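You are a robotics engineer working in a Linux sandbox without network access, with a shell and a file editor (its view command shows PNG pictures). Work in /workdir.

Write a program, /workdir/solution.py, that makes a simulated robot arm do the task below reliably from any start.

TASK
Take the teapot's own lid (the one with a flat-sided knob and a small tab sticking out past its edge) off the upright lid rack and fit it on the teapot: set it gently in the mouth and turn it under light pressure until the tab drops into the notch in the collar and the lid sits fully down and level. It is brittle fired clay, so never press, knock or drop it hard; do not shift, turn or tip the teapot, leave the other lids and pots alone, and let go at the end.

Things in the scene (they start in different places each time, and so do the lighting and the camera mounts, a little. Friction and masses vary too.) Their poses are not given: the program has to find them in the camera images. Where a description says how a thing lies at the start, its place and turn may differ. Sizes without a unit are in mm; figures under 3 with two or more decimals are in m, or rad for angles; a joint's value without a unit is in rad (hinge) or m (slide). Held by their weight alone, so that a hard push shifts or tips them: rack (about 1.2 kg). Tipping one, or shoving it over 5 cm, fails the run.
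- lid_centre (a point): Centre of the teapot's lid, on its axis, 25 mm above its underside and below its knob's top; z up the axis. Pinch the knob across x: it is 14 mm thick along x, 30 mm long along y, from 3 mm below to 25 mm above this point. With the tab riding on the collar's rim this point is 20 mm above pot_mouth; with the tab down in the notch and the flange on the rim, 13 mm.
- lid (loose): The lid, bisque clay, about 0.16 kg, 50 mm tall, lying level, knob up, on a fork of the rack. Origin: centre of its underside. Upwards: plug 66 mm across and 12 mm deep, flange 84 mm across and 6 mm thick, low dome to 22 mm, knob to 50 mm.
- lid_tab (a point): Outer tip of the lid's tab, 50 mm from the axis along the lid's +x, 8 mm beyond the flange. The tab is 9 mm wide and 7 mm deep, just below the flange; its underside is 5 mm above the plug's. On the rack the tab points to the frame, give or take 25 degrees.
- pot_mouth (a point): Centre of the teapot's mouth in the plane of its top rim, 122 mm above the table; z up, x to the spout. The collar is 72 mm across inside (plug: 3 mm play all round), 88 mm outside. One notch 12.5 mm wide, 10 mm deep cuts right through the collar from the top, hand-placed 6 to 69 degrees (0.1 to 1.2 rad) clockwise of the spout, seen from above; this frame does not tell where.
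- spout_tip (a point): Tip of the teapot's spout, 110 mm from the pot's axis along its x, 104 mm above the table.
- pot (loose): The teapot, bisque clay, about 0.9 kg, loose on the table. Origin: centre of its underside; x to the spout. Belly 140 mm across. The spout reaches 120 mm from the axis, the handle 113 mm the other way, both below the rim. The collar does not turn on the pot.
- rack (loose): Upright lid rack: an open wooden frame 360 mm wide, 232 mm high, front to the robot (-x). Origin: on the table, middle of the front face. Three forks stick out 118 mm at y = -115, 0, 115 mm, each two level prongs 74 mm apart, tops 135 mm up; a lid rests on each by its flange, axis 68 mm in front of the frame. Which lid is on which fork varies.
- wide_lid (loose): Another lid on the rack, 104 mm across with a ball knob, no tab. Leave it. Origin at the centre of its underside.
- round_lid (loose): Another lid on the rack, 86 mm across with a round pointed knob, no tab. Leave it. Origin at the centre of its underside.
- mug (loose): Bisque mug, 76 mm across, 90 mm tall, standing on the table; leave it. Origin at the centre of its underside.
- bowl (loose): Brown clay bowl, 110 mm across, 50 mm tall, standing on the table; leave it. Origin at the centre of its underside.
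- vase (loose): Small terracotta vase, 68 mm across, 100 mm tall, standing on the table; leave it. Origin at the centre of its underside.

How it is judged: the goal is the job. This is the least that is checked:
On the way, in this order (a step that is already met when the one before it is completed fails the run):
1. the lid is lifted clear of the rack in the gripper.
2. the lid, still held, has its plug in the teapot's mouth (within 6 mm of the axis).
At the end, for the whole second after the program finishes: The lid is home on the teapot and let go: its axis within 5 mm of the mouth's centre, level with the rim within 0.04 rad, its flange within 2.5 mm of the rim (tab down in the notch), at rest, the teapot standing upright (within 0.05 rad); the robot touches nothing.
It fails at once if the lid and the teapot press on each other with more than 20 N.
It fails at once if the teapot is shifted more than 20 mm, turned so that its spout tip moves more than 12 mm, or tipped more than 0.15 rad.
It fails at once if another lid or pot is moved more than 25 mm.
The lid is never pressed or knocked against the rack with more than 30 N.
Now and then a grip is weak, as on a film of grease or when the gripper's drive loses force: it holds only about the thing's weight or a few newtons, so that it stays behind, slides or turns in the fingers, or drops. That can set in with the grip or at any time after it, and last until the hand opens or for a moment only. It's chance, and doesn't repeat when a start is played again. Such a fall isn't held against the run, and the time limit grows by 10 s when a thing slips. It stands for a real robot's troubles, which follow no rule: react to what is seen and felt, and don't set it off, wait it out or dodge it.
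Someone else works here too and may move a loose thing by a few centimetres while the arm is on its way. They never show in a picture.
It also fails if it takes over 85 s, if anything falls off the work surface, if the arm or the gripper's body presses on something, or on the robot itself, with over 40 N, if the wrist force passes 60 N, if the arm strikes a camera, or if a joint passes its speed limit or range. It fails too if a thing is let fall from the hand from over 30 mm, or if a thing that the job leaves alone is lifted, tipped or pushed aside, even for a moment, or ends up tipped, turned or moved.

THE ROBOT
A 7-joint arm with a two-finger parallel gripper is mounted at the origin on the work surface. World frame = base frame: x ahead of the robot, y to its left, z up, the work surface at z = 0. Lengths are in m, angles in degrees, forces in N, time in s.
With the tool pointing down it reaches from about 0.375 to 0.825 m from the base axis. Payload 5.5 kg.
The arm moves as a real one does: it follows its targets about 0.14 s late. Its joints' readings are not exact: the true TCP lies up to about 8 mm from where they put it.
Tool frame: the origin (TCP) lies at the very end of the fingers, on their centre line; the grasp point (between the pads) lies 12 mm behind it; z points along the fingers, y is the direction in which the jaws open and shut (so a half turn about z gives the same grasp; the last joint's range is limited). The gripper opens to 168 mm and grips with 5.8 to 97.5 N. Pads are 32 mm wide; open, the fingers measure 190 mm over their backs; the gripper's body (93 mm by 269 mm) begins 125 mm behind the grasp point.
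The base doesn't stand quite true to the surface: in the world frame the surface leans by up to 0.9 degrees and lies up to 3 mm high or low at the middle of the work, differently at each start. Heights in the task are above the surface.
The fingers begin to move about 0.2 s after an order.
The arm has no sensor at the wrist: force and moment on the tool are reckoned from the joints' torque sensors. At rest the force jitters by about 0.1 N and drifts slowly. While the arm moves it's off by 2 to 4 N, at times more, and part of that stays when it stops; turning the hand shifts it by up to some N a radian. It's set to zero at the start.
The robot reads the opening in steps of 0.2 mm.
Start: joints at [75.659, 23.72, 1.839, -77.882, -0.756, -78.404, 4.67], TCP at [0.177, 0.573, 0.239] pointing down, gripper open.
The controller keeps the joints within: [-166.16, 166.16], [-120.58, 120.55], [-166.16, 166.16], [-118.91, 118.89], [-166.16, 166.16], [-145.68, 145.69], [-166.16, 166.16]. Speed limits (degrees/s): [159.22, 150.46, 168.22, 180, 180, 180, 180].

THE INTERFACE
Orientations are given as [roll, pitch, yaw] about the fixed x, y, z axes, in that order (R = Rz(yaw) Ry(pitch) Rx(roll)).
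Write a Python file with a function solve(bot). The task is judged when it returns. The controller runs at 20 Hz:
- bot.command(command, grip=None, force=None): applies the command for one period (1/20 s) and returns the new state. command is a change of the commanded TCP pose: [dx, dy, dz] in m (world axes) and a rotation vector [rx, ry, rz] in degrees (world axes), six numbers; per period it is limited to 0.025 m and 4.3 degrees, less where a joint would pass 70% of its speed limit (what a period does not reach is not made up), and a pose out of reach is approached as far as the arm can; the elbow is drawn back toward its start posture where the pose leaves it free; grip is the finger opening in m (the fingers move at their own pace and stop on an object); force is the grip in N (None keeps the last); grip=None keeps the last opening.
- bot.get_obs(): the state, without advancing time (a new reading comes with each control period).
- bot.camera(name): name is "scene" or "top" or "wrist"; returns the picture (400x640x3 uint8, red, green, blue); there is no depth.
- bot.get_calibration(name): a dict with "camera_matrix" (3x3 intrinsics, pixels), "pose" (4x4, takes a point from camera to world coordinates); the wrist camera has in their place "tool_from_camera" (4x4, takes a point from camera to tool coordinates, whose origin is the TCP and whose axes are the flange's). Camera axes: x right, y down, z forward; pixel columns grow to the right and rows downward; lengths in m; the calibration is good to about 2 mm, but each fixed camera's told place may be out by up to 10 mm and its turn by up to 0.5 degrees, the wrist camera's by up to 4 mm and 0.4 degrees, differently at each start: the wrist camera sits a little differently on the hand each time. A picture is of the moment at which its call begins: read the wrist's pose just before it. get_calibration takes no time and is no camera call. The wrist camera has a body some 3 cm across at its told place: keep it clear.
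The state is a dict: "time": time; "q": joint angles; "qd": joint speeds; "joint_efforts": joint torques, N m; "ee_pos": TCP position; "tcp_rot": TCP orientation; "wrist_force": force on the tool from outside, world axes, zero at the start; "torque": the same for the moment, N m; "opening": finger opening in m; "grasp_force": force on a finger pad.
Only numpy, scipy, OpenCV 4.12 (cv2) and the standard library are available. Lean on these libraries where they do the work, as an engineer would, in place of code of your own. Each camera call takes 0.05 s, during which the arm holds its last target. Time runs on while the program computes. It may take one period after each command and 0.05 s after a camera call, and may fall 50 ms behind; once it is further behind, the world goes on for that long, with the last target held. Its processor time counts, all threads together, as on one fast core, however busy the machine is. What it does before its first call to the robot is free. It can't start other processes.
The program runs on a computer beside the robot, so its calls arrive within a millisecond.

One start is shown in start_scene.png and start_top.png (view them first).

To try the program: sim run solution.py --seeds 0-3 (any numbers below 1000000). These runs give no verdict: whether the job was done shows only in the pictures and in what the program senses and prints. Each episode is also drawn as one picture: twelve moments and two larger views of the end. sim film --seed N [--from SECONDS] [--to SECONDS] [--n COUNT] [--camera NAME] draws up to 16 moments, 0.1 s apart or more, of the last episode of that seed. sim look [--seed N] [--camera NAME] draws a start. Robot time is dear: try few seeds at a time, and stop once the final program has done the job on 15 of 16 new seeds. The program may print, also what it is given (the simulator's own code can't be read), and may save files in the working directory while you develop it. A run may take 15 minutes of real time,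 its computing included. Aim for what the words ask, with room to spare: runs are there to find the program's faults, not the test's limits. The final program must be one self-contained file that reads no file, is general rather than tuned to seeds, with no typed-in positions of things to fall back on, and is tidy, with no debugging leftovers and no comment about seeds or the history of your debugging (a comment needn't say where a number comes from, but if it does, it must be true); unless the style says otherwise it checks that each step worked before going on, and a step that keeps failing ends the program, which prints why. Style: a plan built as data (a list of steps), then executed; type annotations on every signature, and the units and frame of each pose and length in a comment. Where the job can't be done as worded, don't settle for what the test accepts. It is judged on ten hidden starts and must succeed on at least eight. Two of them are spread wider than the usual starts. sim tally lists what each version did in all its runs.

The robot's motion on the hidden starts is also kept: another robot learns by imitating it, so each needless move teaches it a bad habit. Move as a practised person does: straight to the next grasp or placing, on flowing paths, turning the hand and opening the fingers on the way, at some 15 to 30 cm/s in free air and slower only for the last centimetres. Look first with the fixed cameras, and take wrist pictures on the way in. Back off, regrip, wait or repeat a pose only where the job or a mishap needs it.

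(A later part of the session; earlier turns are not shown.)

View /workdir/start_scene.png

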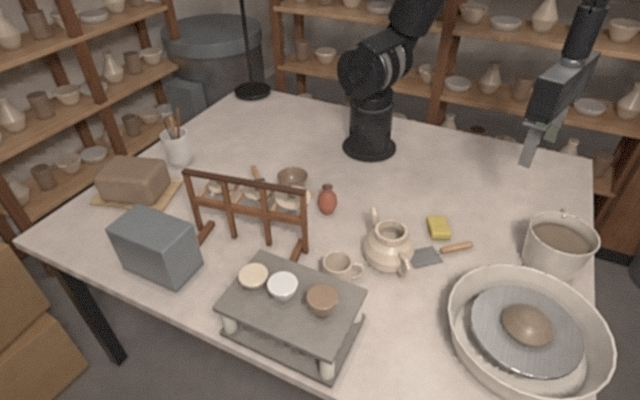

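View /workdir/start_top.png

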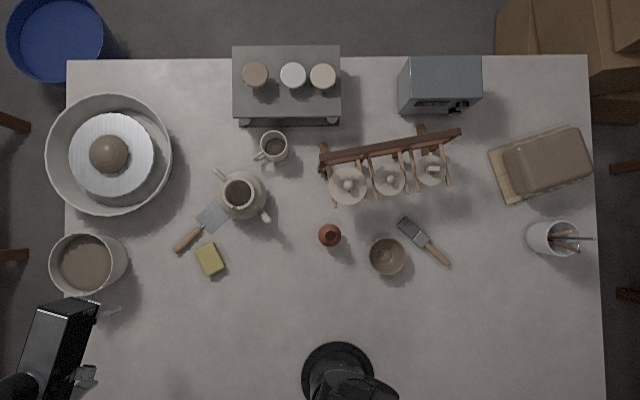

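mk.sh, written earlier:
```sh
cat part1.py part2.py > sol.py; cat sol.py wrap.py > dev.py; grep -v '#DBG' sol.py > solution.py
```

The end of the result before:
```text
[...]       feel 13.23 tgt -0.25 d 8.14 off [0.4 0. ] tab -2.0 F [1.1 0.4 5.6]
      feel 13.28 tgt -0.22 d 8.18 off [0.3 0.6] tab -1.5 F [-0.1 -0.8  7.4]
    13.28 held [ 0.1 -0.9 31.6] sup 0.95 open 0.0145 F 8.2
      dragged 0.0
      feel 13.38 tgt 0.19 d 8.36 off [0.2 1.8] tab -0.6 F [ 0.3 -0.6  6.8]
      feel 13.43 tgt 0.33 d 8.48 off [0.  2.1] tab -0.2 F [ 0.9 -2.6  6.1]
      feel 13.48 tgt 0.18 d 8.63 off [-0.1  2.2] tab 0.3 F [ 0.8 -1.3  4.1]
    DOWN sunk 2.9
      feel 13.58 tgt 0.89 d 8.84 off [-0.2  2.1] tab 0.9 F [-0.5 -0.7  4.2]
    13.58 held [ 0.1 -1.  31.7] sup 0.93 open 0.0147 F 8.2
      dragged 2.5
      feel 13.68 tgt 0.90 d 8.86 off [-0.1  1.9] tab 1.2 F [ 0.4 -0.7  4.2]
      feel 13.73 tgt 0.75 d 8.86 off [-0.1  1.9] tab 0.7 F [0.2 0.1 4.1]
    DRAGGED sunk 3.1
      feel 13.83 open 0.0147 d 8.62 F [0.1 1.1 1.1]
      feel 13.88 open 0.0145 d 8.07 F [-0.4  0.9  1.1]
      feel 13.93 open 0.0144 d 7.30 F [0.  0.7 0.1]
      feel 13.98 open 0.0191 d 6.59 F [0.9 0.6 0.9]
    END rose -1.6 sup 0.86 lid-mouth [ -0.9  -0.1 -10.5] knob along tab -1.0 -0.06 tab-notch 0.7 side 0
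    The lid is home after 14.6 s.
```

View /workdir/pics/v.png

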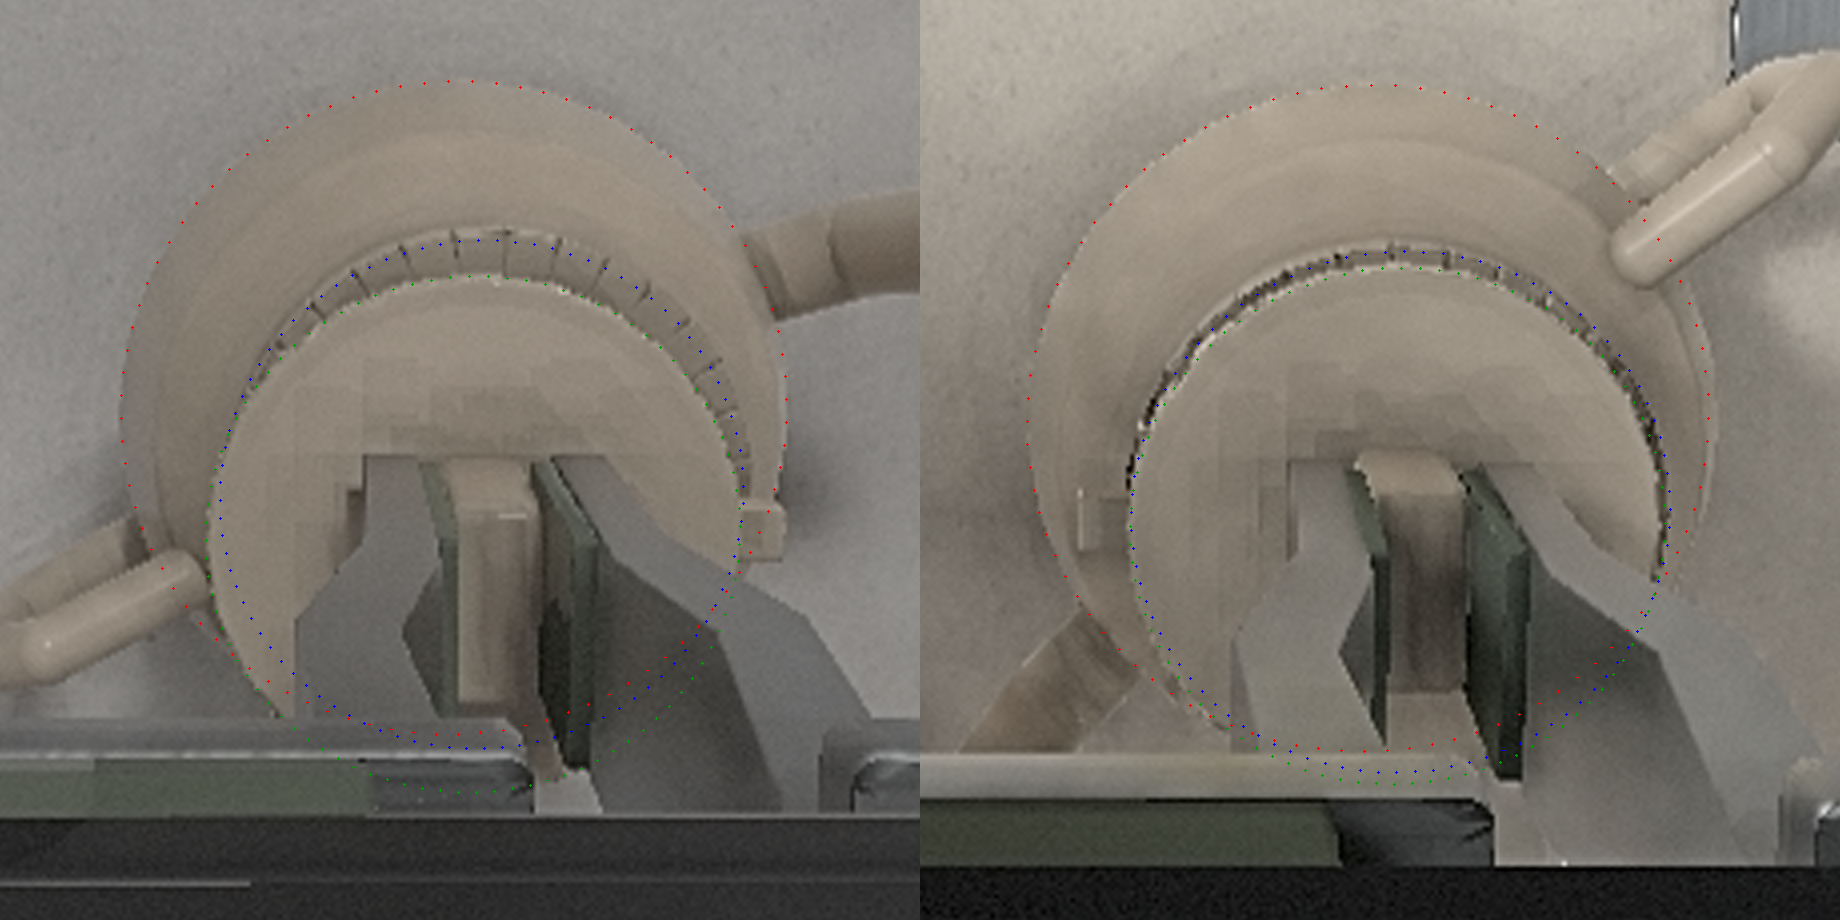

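```bash
cd /workdir && cat part1.py
```

```bash
cd /workdir && cat part2.py
```

```bash
cd /workdir && cat mk.sh wrap.py summ.py show.py rp.py ed.py; sim tally
```

```text
"""Take the teapot's lid off the rack, set it in the mouth and turn it home.

Units: metres, radians, seconds and newtons, unless a comment says otherwise.
Frames: "world" is the robot's base frame (z up); "tool" has its origin at the TCP, z along
the fingers and y along the jaws' travel. A yaw or bearing is an angle about world z,
anticlockwise from world x. A hand pose is [x, y, z, yaw] (world), the tool pointing down.
"""
from __future__ import annotations

from dataclasses import dataclass
from operator import attrgetter, itemgetter
from typing import Any, Callable

import cv2
import numpy as np
from scipy.interpolate import BSpline
from scipy.ndimage import gaussian_filter1d, uniform_filter1d
from scipy.spatial.transform import Rotation

Array = np.ndarray
cv2.setNumThreads(1)

# Lid: lengths in m, heights above its underside.
FLANGE_RADIUS = 0.042
FLANGE_BOTTOM = 0.012
FLANGE_TOP = 0.018
KNOB_TOP = 0.050
WIDE_LID_RADIUS = 0.052
KNOB_THICKNESS = 0.014
TAB_BOTTOM = 0.005
TAB_DEPTH = 0.007
# Teapot: lengths in m, heights above the table.
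RIM_HEIGHT = 0.122
MOUTH_RADIUS = 0.036
COLLAR_RADIUS = 0.044
BELLY_RADIUS, BELLY_HEIGHT = 0.0696, 0.053  # the widest ring, measured in pictures
# Tubes as ((distance towards the spout, height), ...) and width, measured in pictures.
SPOUT = (((0.070, 0.048), (0.090, 0.066), (0.100, 0.088), (0.110, 0.104)), 0.019)
HANDLE = (((-0.058, 0.090), (-0.088, 0.090), (-0.107, 0.068), (-0.102, 0.042), (-0.070, 0.028)), 0.012)
NOTCH_RANGE = (0.1, 1.2)  # rad, clockwise of the spout
# Rack: lengths in m, heights above the table.
RACK_HEIGHT = 0.232
FORK_PITCH = 0.115
LID_ON_RACK = 0.135 - FLANGE_BOTTOM  # height of the lid's underside
BAR_TO_LID = 0.078  # from the top bar's centre line to the lids' axes
# The area searched in the top picture (m, world): the arm's reach ahead of the base.
SEARCH_CENTRE = np.array([0.55, 0.0, 0.0])
SEARCH_HALF = (0.42, 0.58)

UP = np.array([0.0, 0.0, 1.0])
BEARINGS = np.radians(np.arange(360.0))  # rad, the samples of a profile round the teapot


# ---------------------------------------------------------------------------- geometry

def heading(angle: float | Array) -> Array:
    """Level unit vector(s) at a bearing (rad)."""
    return np.stack([np.cos(angle), np.sin(angle), np.zeros_like(angle)], axis=-1)


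def bearing(vector: Array) -> float:
    """Bearing (rad) of a vector (world axes); for a point, as seen from the robot's base."""
    return float(np.arctan2(vector[1], vector[0]))


def wrap(angle: float | Array) -> float | Array:
    """The same angle (rad) within half a turn of zero."""
    return (angle + np.pi) % (2 * np.pi) - np.pi


def at_height(point: Array, z: float) -> Array:
    """The point (m, world) moved to height z (m)."""
    return np.array([point[0], point[1], z])


# ---------------------------------------------------------------------------- pictures

def tones(rgb: Array) -> Array:
    """Two channels per pixel: log brightness and log redness, which shadows barely change."""
    log = cv2.log(cv2.GaussianBlur(rgb.astype(np.float32), (0, 0), 0.7) + 4)
    both = cv2.transform(log, np.array([[1 / 3, 1 / 3, 1 / 3], [1, -0.5, -0.5]], np.float32))
    return both - np.median(both[40:280:6, 100:540:6], axis=(0, 1)).astype(np.float32)


@dataclass
class View:
    """A picture with the camera that took it."""

    image: Array  # see tones()
    matrix: Array  # 3x3 intrinsics, pixels
    pose: Array  # 4x4, camera to world, m
    clear: Array  # 1 where the gripper does not hide the scene, else 0

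    def project(self, points: Array) -> Array:
        """Pixel positions of points (m, world)."""
        local = (points - self.pose[:3, 3]) @ self.pose[:3, :3]
        return local[..., :2] / np.maximum(local[..., 2:], 1e-3) * np.diag(self.matrix)[:2] + self.matrix[:2, 2]

    def sample(self, pixels: Array) -> Array:
        """Image values at a 2-D array of pixel positions."""
        return cv2.remap(self.image, pixels.astype(np.float32), None, cv2.INTER_LINEAR,
                         borderMode=cv2.BORDER_REPLICATE)

    def sees(self, points: Array) -> Array:
        """Which points (m, world) are in the picture and not behind the gripper."""
        pixels = self.project(points).reshape(1, -1, 2).astype(np.float32)
        return cv2.remap(self.clear, pixels, None, cv2.INTER_NEAREST).reshape(points.shape[:-1]) > 0

    def behind(self, *bodies: Array) -> View:
        """This view with convex bodies, each given by its corners (m, world), marked as in the way."""
        clear = self.clear.copy()
        for corners in bodies:
            hull = cv2.convexHull(np.rint(self.project(corners)).astype(np.int32))
            cv2.fillConvexPoly(clear, hull, 0)
            cv2.polylines(clear, [hull], True, 0, 5)
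        return View(self.image, self.matrix, self.pose, clear)

    def plan(self, image: Array, centre: Array, yaw: float, half: tuple[float, float], step: float) -> Array:
        """A map of `image` on the level plane through `centre` (m, world), `step` m to a cell.

        Rows advance along the bearing `yaw`, columns to its left; `half` is its half size (m).
        """
        rows, cols = (int(round(h / step)) for h in half)
        ahead, left = heading(yaw) * step, heading(yaw + np.pi / 2) * step
        corner = centre - rows * ahead - cols * left - self.pose[:3, 3]
        warp = self.matrix @ self.pose[:3, :3].T @ np.column_stack([left, ahead, corner])
        return cv2.warpPerspective(image, warp, (2 * cols + 1, 2 * rows + 1),
                                   flags=cv2.INTER_LINEAR | cv2.WARP_INVERSE_MAP)


def peak(score: Array, centre: Array, yaw: float, step: float) -> tuple[Array, float]:
    """Place (m, world) and value of the highest cell of a map laid out as by View.plan."""
    row, col = np.unravel_index(np.argmax(score), score.shape)
    offset = (row - score.shape[0] // 2) * heading(yaw) + (col - score.shape[1] // 2) * heading(yaw + np.pi / 2)
    return centre + step * offset, float(score[row, col])


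def ring_mean(grid: Array, inner: float, outer: float, step: float) -> Array:
    """Mean of a map over the ring between two radii (m) round each cell."""
    n = int(outer / step) + 1
    radius = np.hypot(*np.mgrid[-n:n + 1, -n:n + 1]) * step
    kernel = np.clip((radius - inner) / step + 0.5, 0, 1) * np.clip((outer - radius) / step + 0.5, 0, 1)
    return cv2.filter2D(np.ascontiguousarray(grid), -1, (kernel / kernel.sum()).astype(np.float32))


# ---------------------------------------------------------------------------- outlines

@dataclass
class Outline:
    """Edge points of a thing, from its origin, with their outward normals (m, world axes)."""

    points: Array
    normals: Array
    strength: Callable[[Array], Array]  # how much a tone gradient (per pixel, outward) is this edge


@dataclass
class Fit:
    """Where an outline was found."""

    origin: Array  # m, world
    support: float  # share of the visible outline that lies on an edge
    seen: float  # share of the outline that is visible


def any_edge(gradient: Array) -> Array:
    """A change of brightness or of colour, either way."""
    return np.hypot(gradient[..., 0] / 0.04, gradient[..., 1] / 0.012)


def brighter_outside(gradient: Array) -> Array:
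    """The step from the teapot's dark inside to its rim."""
    return np.maximum(gradient[..., 0], 0) / 0.05


def greyer_outside(gradient: Array) -> Array:
    """The step from clay to table."""
    return np.maximum(-gradient[..., 1], 0) / 0.012


def ring(radius: float, height: float, strength: Callable[[Array], Array] = any_edge) -> Outline:
    """A level circle `height` (m) above its origin, of a radius (m)."""
    normals = heading(BEARINGS[::4])
    return Outline(radius * normals + height * UP, normals, strength)


def joined(*outlines: Outline) -> Outline:
    """Several outlines with a common origin as one."""
    return Outline(np.vstack([o.points for o in outlines]), np.vstack([o.normals for o in outlines]), any_edge)


def fit_outline(view: View, outline: Outline, guess: Array, reach: float, depth_spread: float) -> Fit:
    """Shift an outline from `guess` (m, world) onto the picture's edges.

    It is sought within `reach` (m) across the line of sight; along that line it is believed
    to be within about `depth_spread` (m) of the guess.
    """
    visible = view.sees(guess + outline.points) & view.sees(guess + outline.points + 0.002 * outline.normals)
    if visible.mean() < 0.2:
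        return Fit(guess, 0.0, float(visible.mean()))
    points, normals = guess + outline.points[visible], outline.normals[visible]
    pixels = view.project(points)
    across = view.project(points + 1e-3 * normals) - pixels
    across /= np.linalg.norm(across, axis=1, keepdims=True)
    sight = (guess + outline.points.mean(axis=0) - view.pose[:3, 3])
    axes = np.array([view.pose[:3, 0], view.pose[:3, 1], sight / np.linalg.norm(sight)])
    # Pixels each point moves outward per metre of shift along each axis.
    slope = np.stack([np.sum((view.project(points + 1e-4 * a) - pixels) * across, axis=1) for a in axes], 1) / 1e-4
    scale = view.matrix[0, 0] / np.linalg.norm(sight)  # pixels per metre
    span = int(2 * (1.5 * reach * scale + 8))
    offsets = np.arange(-span, span + 1) / 2  # pixels
    strips = view.sample(pixels[:, None] + offsets[:, None] * across[:, None])
    strips = np.exp(strips)  # on a log scale an edge would seem to lie towards its dark side
    edges = outline.strength(2 * np.gradient(strips, axis=1) / gaussian_filter1d(strips, 8, axis=1))
    votes = edges / (1 + edges)

    lateral = np.arange(-int(reach * scale), int(reach * scale) + 1) / scale
    grid = np.stack(np.meshgrid(lateral, lateral, depth_spread * np.linspace(-1.5, 1.5, 5)), -1).reshape(-1, 3)
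    rows = np.arange(len(points))
    cells = np.clip(np.rint(2 * grid @ slope.T).astype(int) + span, 0, 2 * span)
    shift = grid[np.argmax(votes[rows, cells].mean(axis=1) - 0.01 * (grid[:, 2] / depth_spread) ** 2)]

    prior = np.diag([1 / reach ** 2, 1 / reach ** 2, 1 / depth_spread ** 2])
    for window in (1.5, 1.0, 1.0):  # pixels
        near = edges * np.exp(-0.5 * ((offsets - (slope @ shift)[:, None]) / (1.5 * window)) ** 2)
        cell = np.clip(np.argmax(near, axis=1), 2, 2 * span - 2)
        for _ in range(2):
            cell = np.clip(cell + np.argmax([edges[rows, cell + k] for k in (-1, 0, 1)], axis=0) - 1, 2, 2 * span - 2)
        before, top, after = (edges[rows, cell + k] for k in (-1, 0, 1))
        found = offsets[cell] + np.clip(0.25 * (after - before) / np.maximum(2 * top - before - after, 1e-6), -0.25, 0.25)
        for _ in range(3):
            misses = found - slope @ shift
            weights = votes[rows, cell] / (1 + (misses / (0.6 * window)) ** 2) ** 2
            shift = np.linalg.solve(slope.T * weights @ slope + prior, slope.T @ (weights * found))
    support = np.mean((np.abs(found - slope @ shift) < 1.0) & (top > 0.4))
    return Fit(guess + shift @ axes, float(support), float(visible.mean()))


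def seek_outline(view: View, outline: Outline, guess: Array, reach: float) -> Array:
    """Rough place (m, world) of an outline that lies level within `reach` (m) of `guess`."""
    step = 0.0015 if reach < 0.1 else 0.002  # m
    centre = guess + outline.points[:, 2].mean() * UP
    rays = guess + outline.points - view.pose[:3, 3]
    flat = (view.pose[:3, 3] + rays * ((centre[2] - view.pose[2, 3]) / rays[:, 2:]) - centre)[:, :2]
    n, margin = int(reach / step), int(np.abs(flat).max() / step) + 2
    half = ((n + margin) * step,) * 2
    tone = cv2.GaussianBlur(view.plan(view.image, centre, 0.0, half, step), (0, 0), 0.7)
    clear = cv2.erode(view.plan(view.clear, centre, 0.0, half, step), np.ones((5, 5), np.uint8))
    along_x, along_y = np.gradient(tone, axis=(0, 1))
    total, count = np.zeros((2, 2 * n + 1, 2 * n + 1), np.float32)
    for (row, col), normal in zip(np.rint(flat[::2] / step).astype(int) + margin, outline.normals[::2]):
        cells = np.s_[row:row + 2 * n + 1, col:col + 2 * n + 1]
        edge = outline.strength(along_x[cells] * float(normal[0]) + along_y[cells] * float(normal[1]))
        total += clear[cells] * edge / (1 + edge)
        count += clear[cells]
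    return peak(total / (count + 8), guess, 0.0, step)[0]


# ---------------------------------------------------------------------------- the things

FLANGE = ring(0.0418, 0.015)  # from the lid's underside: the rounded edge as it shows in pictures
MOUTH = ring(MOUTH_RADIUS, 0.0, brighter_outside)  # these four from the mouth's centre
RIM = joined(MOUTH, ring(COLLAR_RADIUS, 0.0))
BELLY = ring(BELLY_RADIUS, BELLY_HEIGHT - RIM_HEIGHT, greyer_outside)
BELLY_AND_COLLAR = joined(BELLY, ring(COLLAR_RADIUS, 0.0))


def pad_outline(opening: float) -> Outline:
    """Edges of the finger tips at an opening (m), in the tool frame."""
    edges = []
    for side in (-1, 1):
        y = side * opening / 2
        edges += [([x, y, 0], [0, -side, 0]) for x in np.linspace(-0.012, 0.012, 14)]
        edges += [([-0.014, y, z], [-1, 0, 0]) for z in np.linspace(-0.003, -0.022, 8)]
        edges += [([0.016, y + side * t, 0], [1, 0, 0]) for t in np.linspace(0.004, 0.008, 5)]
    points, normals = np.array(edges, float).transpose(1, 0, 2)
    return Outline(points, normals, any_edge)


def gripper_bodies(opening: float) -> list[Array]:
    """Corners (m, tool) of the parts of the gripper that the wrist camera sees, at an opening (m)."""
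    def slab(half_x: float, y0: float, y1: float, z: float) -> list[list[float]]:
        return [[x, y, z] for x in (-half_x, half_x) for y in (y0, y1)]

    bodies = [np.array(slab(0.0225, -0.12, 0.12, -0.125) + slab(0.0225, -0.12, 0.12, -0.2))]
    for side in (-1, 1):
        inner = side * opening / 2
        tip, waist, root = (slab(0.0165, inner, inner + side * thickness, z)
                            for thickness, z in ((0.011, 0.0), (0.012, -0.035), (0.020, -0.125)))
        bodies += [np.array(tip + waist), np.array(waist + root)]
    return bodies


def lid_body(lid: Array, tab: float) -> Array:
    """Corners (m, world) of a lid at `lid` (m, world) whose tab has the bearing `tab`."""
    rim = lid + (FLANGE_RADIUS + 0.001) * heading(BEARINGS[::15])
    tip = lid + 0.051 * heading(tab + np.array([-0.1, 0.1]))
    return np.vstack([rim + FLANGE_TOP * UP, rim + FLANGE_BOTTOM * UP, tip + TAB_BOTTOM * UP, tip + FLANGE_BOTTOM * UP])


def find_teapot(view: View) -> tuple[Array, float]:
    """Centre of the mouth (m, world) in the top picture, and a score: a dark hole in a clay belly."""
    step = 0.004  # m
    centre = at_height(SEARCH_CENTRE, RIM_HEIGHT)
    light = view.plan(view.image, centre, 0.0, SEARCH_HALF, step)[..., 0]
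    red = view.plan(view.image, at_height(centre, 0.07), 0.0, SEARCH_HALF, step)[..., 1]
    clay = np.clip(red / 0.04, 0, 1) * (red < 0.3)
    hole = np.clip(ring_mean(light, 0.037, 0.044, step) - ring_mean(light, 0.022, 0.034, step), 0, 0.7)
    belly = np.clip(ring_mean(clay, 0.048, 0.066, step) - 0.5 * ring_mean(clay, 0.078, 0.090, step), 0, 1)
    return peak(hole * belly ** 2, centre, 0.0, step)


def find_rack(view: View) -> tuple[Array, float, float]:
    """The middle fork's lid (m, world), the rack's yaw and a score: a dark bar behind three lids."""
    step = 0.005  # m
    light, red = view.image[..., 0], view.image[..., 1]
    wood = np.clip(red / 0.3, 0, 1) * np.clip(-light / 0.5, 0, 1)
    clay = np.clip(red / 0.05, 0, 1) * np.clip((0.25 - red) / 0.08, 0, 1) * np.clip(2 + light / 0.25, 0, 1)
    pitch, gap = round(FORK_PITCH / step), round(BAR_TO_LID / step)
    found = []
    for yaw in np.radians(np.arange(-75.0, 76.0, 3.0)):
        bar = cv2.blur(view.plan(wood, at_height(SEARCH_CENTRE, RACK_HEIGHT), yaw, SEARCH_HALF, step), (71, 3))
        bar = np.roll(np.clip(bar - np.roll(bar, -5, 0), 0, 1), -gap, 0)
        centre = at_height(SEARCH_CENTRE, LID_ON_RACK + FLANGE_TOP)
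        lid = cv2.blur(view.plan(clay, centre, yaw, SEARCH_HALF, step), (12, 12))
        place, score = peak(bar * lid * np.roll(lid, pitch, 1) * np.roll(lid, -pitch, 1), centre, yaw, step)
        found.append((at_height(place, LID_ON_RACK), float(yaw), score))
    return max(found, key=itemgetter(2))


def find_knob(view: View, lid: Array, yaws: Array, reach: float) -> tuple[Array, float, float]:
    """Seek the flat knob's bright oblong top within `reach` (m) of the axis of `lid` (m, world).

    Returns the lid's place (m, world), the best of `yaws` for its tab, and a score that stays
    low on a round knob.
    """
    step = 0.001  # m; the cell counts below are therefore mm
    centre, n = lid + KNOB_TOP * UP, int(reach / step)
    light = np.ascontiguousarray(view.image[..., 0])
    found = []
    for yaw in yaws:
        tone = cv2.blur(view.plan(light, centre, yaw, (reach + 0.024,) * 2, step), (5, 3))
        mid = tone.shape[0] // 2

        def cells(row: int, col: int) -> Array:
            return tone[mid + row - n:mid + row + n + 1, mid + col - n:mid + col + n + 1]

        steps = [cells(4 * side, col) - cells(9 * side, col) for side in (-1, 1) for col in (-11, -6, 0, 6, 11)]
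        steps += [cells(0, 11 * side) - cells(0, 18 * side) for side in (-1, 1)]
        top = np.std([cells(row, col) for row in (-3, 3) for col in (-11, 0, 11)], axis=0)
        place, score = peak(np.mean(np.tanh(np.array(steps) / 0.1), axis=0) - 4 * top, lid, yaw, step)
        found.append((place, float(yaw), score))
    return max(found, key=itemgetter(2))


def knob_yaw(view: View, lid: Array, rough: float) -> float:
    """The yaw near `rough` at which the knob's long edges line up best, for a lid at `lid` (m, world)."""
    yaws = rough + np.radians(np.arange(-14.0, 15.0))
    light = np.ascontiguousarray(view.image[..., 0])
    sharpness = []
    for yaw in yaws:
        section = view.plan(light, lid + KNOB_TOP * UP, yaw, (0.011, 0.013), 0.0005).mean(axis=1)
        sharpness.append(np.sum(np.diff(section) ** 2))
    return float(yaws[np.argmax(gaussian_filter1d(sharpness, 1.5))])


def tab_side(view: View, lid: Array, yaw: float) -> float:
    """`yaw` or its opposite, whichever side of the lid at `lid` (m, world) shows the tab."""
    evidence = []
    for side in (yaw, yaw + np.pi):
        angles = side + np.radians(np.arange(-24.0, 25.0))
        points = lid + FLANGE_BOTTOM * UP + np.linspace(0.045, 0.049, 4)[:, None] * heading(angles)[:, None]
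        arc = uniform_filter1d(view.sample(view.project(points)).mean(axis=1), 7, axis=0)
        before, after = arc[12:-12] - arc[:-24], arc[12:-12] - arc[24:]
        bump = np.sqrt(np.maximum(before * after, 0))[6:-6]
        evidence.append(any_edge(bump).max() if view.sees(points[18:-18]).mean() > 0.7 else 1.0)
    return yaw if evidence[0] >= evidence[1] else float(wrap(yaw + np.pi))


def find_loose_lid(view: View, near: Array) -> tuple[Array, float, float]:
    """An upright lid with a flat knob at any height within 0.25 m of `near` (m, world).

    Returns its place (m, world), its tab's bearing and a score, which is 0 if there is none.
    """
    found = [(near, 0.0, 0.0)]
    for height in np.arange(0.0, 0.15, 0.02):
        masked = view
        for _ in range(3):
            centre = at_height(near, height)
            guess = seek_outline(masked, FLANGE, centre, 0.25)
            masked = masked.behind(lid_body(guess, 0.0))
            fit = fit_outline(view, FLANGE, guess, 0.004, 0.012)
            if fit.support > 0.6 and fit.seen > 0.6:
                _, yaw, score = find_knob(view, fit.origin, np.radians(np.arange(0.0, 180.0, 6.0)), 0.005)
                found.append((fit.origin, yaw, score * fit.support))
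    place, yaw, score = max(found, key=itemgetter(2))
    return place, tab_side(view, place, knob_yaw(view, place, yaw)), score


def spout_profile(view: View, mouth: Array) -> Array:
    """For each of BEARINGS, how well spout and handle cover clay if the spout points there."""
    foot, scale, size = mouth - RIM_HEIGHT * UP, 600.0, 190  # m; cells per m; cells
    zoom = scale * ((foot + 0.07 * UP - view.pose[:3, 3]) @ view.pose[:3, 2]) / view.matrix[0, 0]
    corner = view.project(foot + 0.07 * UP) - size / 2 / zoom
    pixels = (corner + np.stack(np.meshgrid(np.arange(size), np.arange(size)), -1) / zoom).astype(np.float32)
    red, clear = view.sample(pixels)[..., 1], cv2.remap(view.clear, pixels, None, cv2.INTER_NEAREST) > 0

    def cells(points: Array) -> Array:
        return np.rint((view.project(points) - corner) * zoom).astype(np.int32)

    body = np.zeros((size, size), np.uint8)
    rings = [foot + (radius + 0.004) * heading(BEARINGS[::15]) + height * UP
             for radius, height in ((0.061, 0.020), (BELLY_RADIUS, BELLY_HEIGHT), (0.060, 0.082), (COLLAR_RADIUS, RIM_HEIGHT))]
    cv2.fillConvexPoly(body, cv2.convexHull(cells(np.vstack(rings))), 1)
    clay = red / max(np.percentile(red[(body > 0) & clear], 35), 0.02)
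    evidence = np.interp(clay, [0.1, 0.9, 1.8, 2.5], [-1, 1, 1, 0]).astype(np.float32) * ((body == 0) & clear)
    scores = []
    for bearing in BEARINGS[::4]:
        cover = np.zeros_like(body)
        for path, width in (SPOUT, HANDLE):
            line = np.array([foot + out * heading(bearing) + height * UP for out, height in path])
            cv2.polylines(cover, [cells(line)], False, 1, max(1, round(width * scale) - 1))
        scores.append(cv2.mean(evidence, cover)[0] * cv2.countNonZero(cover) / (0.04 * scale) ** 2)
    return np.interp(BEARINGS, BEARINGS[::4], scores, period=2 * np.pi)


def find_own_lid(view: View, middle: Array, rack_yaw: float) -> tuple[Array, float, bool]:
    """The racked lid with the flat knob: its place (m, world), its tab's bearing, and whether it is beyond doubt."""
    found = []
    for fork in (-1, 0, 1):
        guess = middle + fork * FORK_PITCH * heading(rack_yaw + np.pi / 2)
        fits = [fit_outline(view, ring(radius, FLANGE_TOP), guess, 0.024, 0.003)
                for radius in (FLANGE_RADIUS, WIDE_LID_RADIUS)]
        place = max(fits, key=attrgetter("support")).origin
        _, yaw, score = find_knob(view, place, rack_yaw + np.radians(np.arange(-32.0, 33.0, 4.0)), 0.004)
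        found.append((score - 0.5 * max(fits[1].support - fits[0].support, 0), place, yaw))
    _, second, (score, place, yaw) = sorted(found, key=itemgetter(0))
    return place, yaw, score > max(0.65, second[0] + 0.3)

def notch_profile(view: View, mouth: Array) -> Array:
    """For each of BEARINGS, how much darker the rim is there than on both sides; NaN if hidden."""
    points = mouth + np.linspace(0.0375, 0.0425, 6)[:, None] * heading(BEARINGS)[:, None]
    rim = view.sample(view.project(points))[..., 0].mean(axis=1)
    gap, flank = uniform_filter1d(rim, 15, mode="wrap"), uniform_filter1d(rim, 9, mode="wrap")
    profile = np.minimum(np.roll(flank, 15), np.roll(flank, -15)) - gap
    hidden = uniform_filter1d(1.0 - view.sees(points).all(axis=1), 41, mode="wrap") > 0.01
    return np.where(hidden, np.nan, profile)


def limb_strips(view: View, mouth: Array, spout: float) -> Array:
    """Redness along arcs that cross the spout and the handle, half a degree to a column; NaN if hidden."""
    limbs = np.vstack([np.linspace(a, b, 4) for a, b in (SPOUT[0][1:3], SPOUT[0][2:4], HANDLE[0][1:3])])
    arcs = heading(spout + np.radians(np.arange(-24.0, 24.1, 0.5)))
    points = mouth + (limbs[:, 1:, None] - RIM_HEIGHT) * UP + limbs[:, :1, None] * arcs
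    return np.where(view.sees(points), np.clip(view.sample(view.project(points))[..., 1], 0, 0.15), np.nan)


def turn_between(before: Array, after: Array) -> float:
    """How far (rad, anticlockwise) the teapot turned between two limb_strips(); 0 if it does not show."""
    shifts = np.arange(-12, 13)
    squares = np.array([(before[:, 12:-12] - np.roll(after, -shift, axis=1)[:, 12:-12]) ** 2 for shift in shifts])
    common = np.isfinite(squares).all(axis=0)
    if common.mean() < 0.1:
        return 0.0
    cost = squares[:, common].mean(axis=1)
    return float(np.radians(shifts[np.argmin(cost)] / 2)) if cost.min() < 0.4 * cost.mean() else 0.0
```

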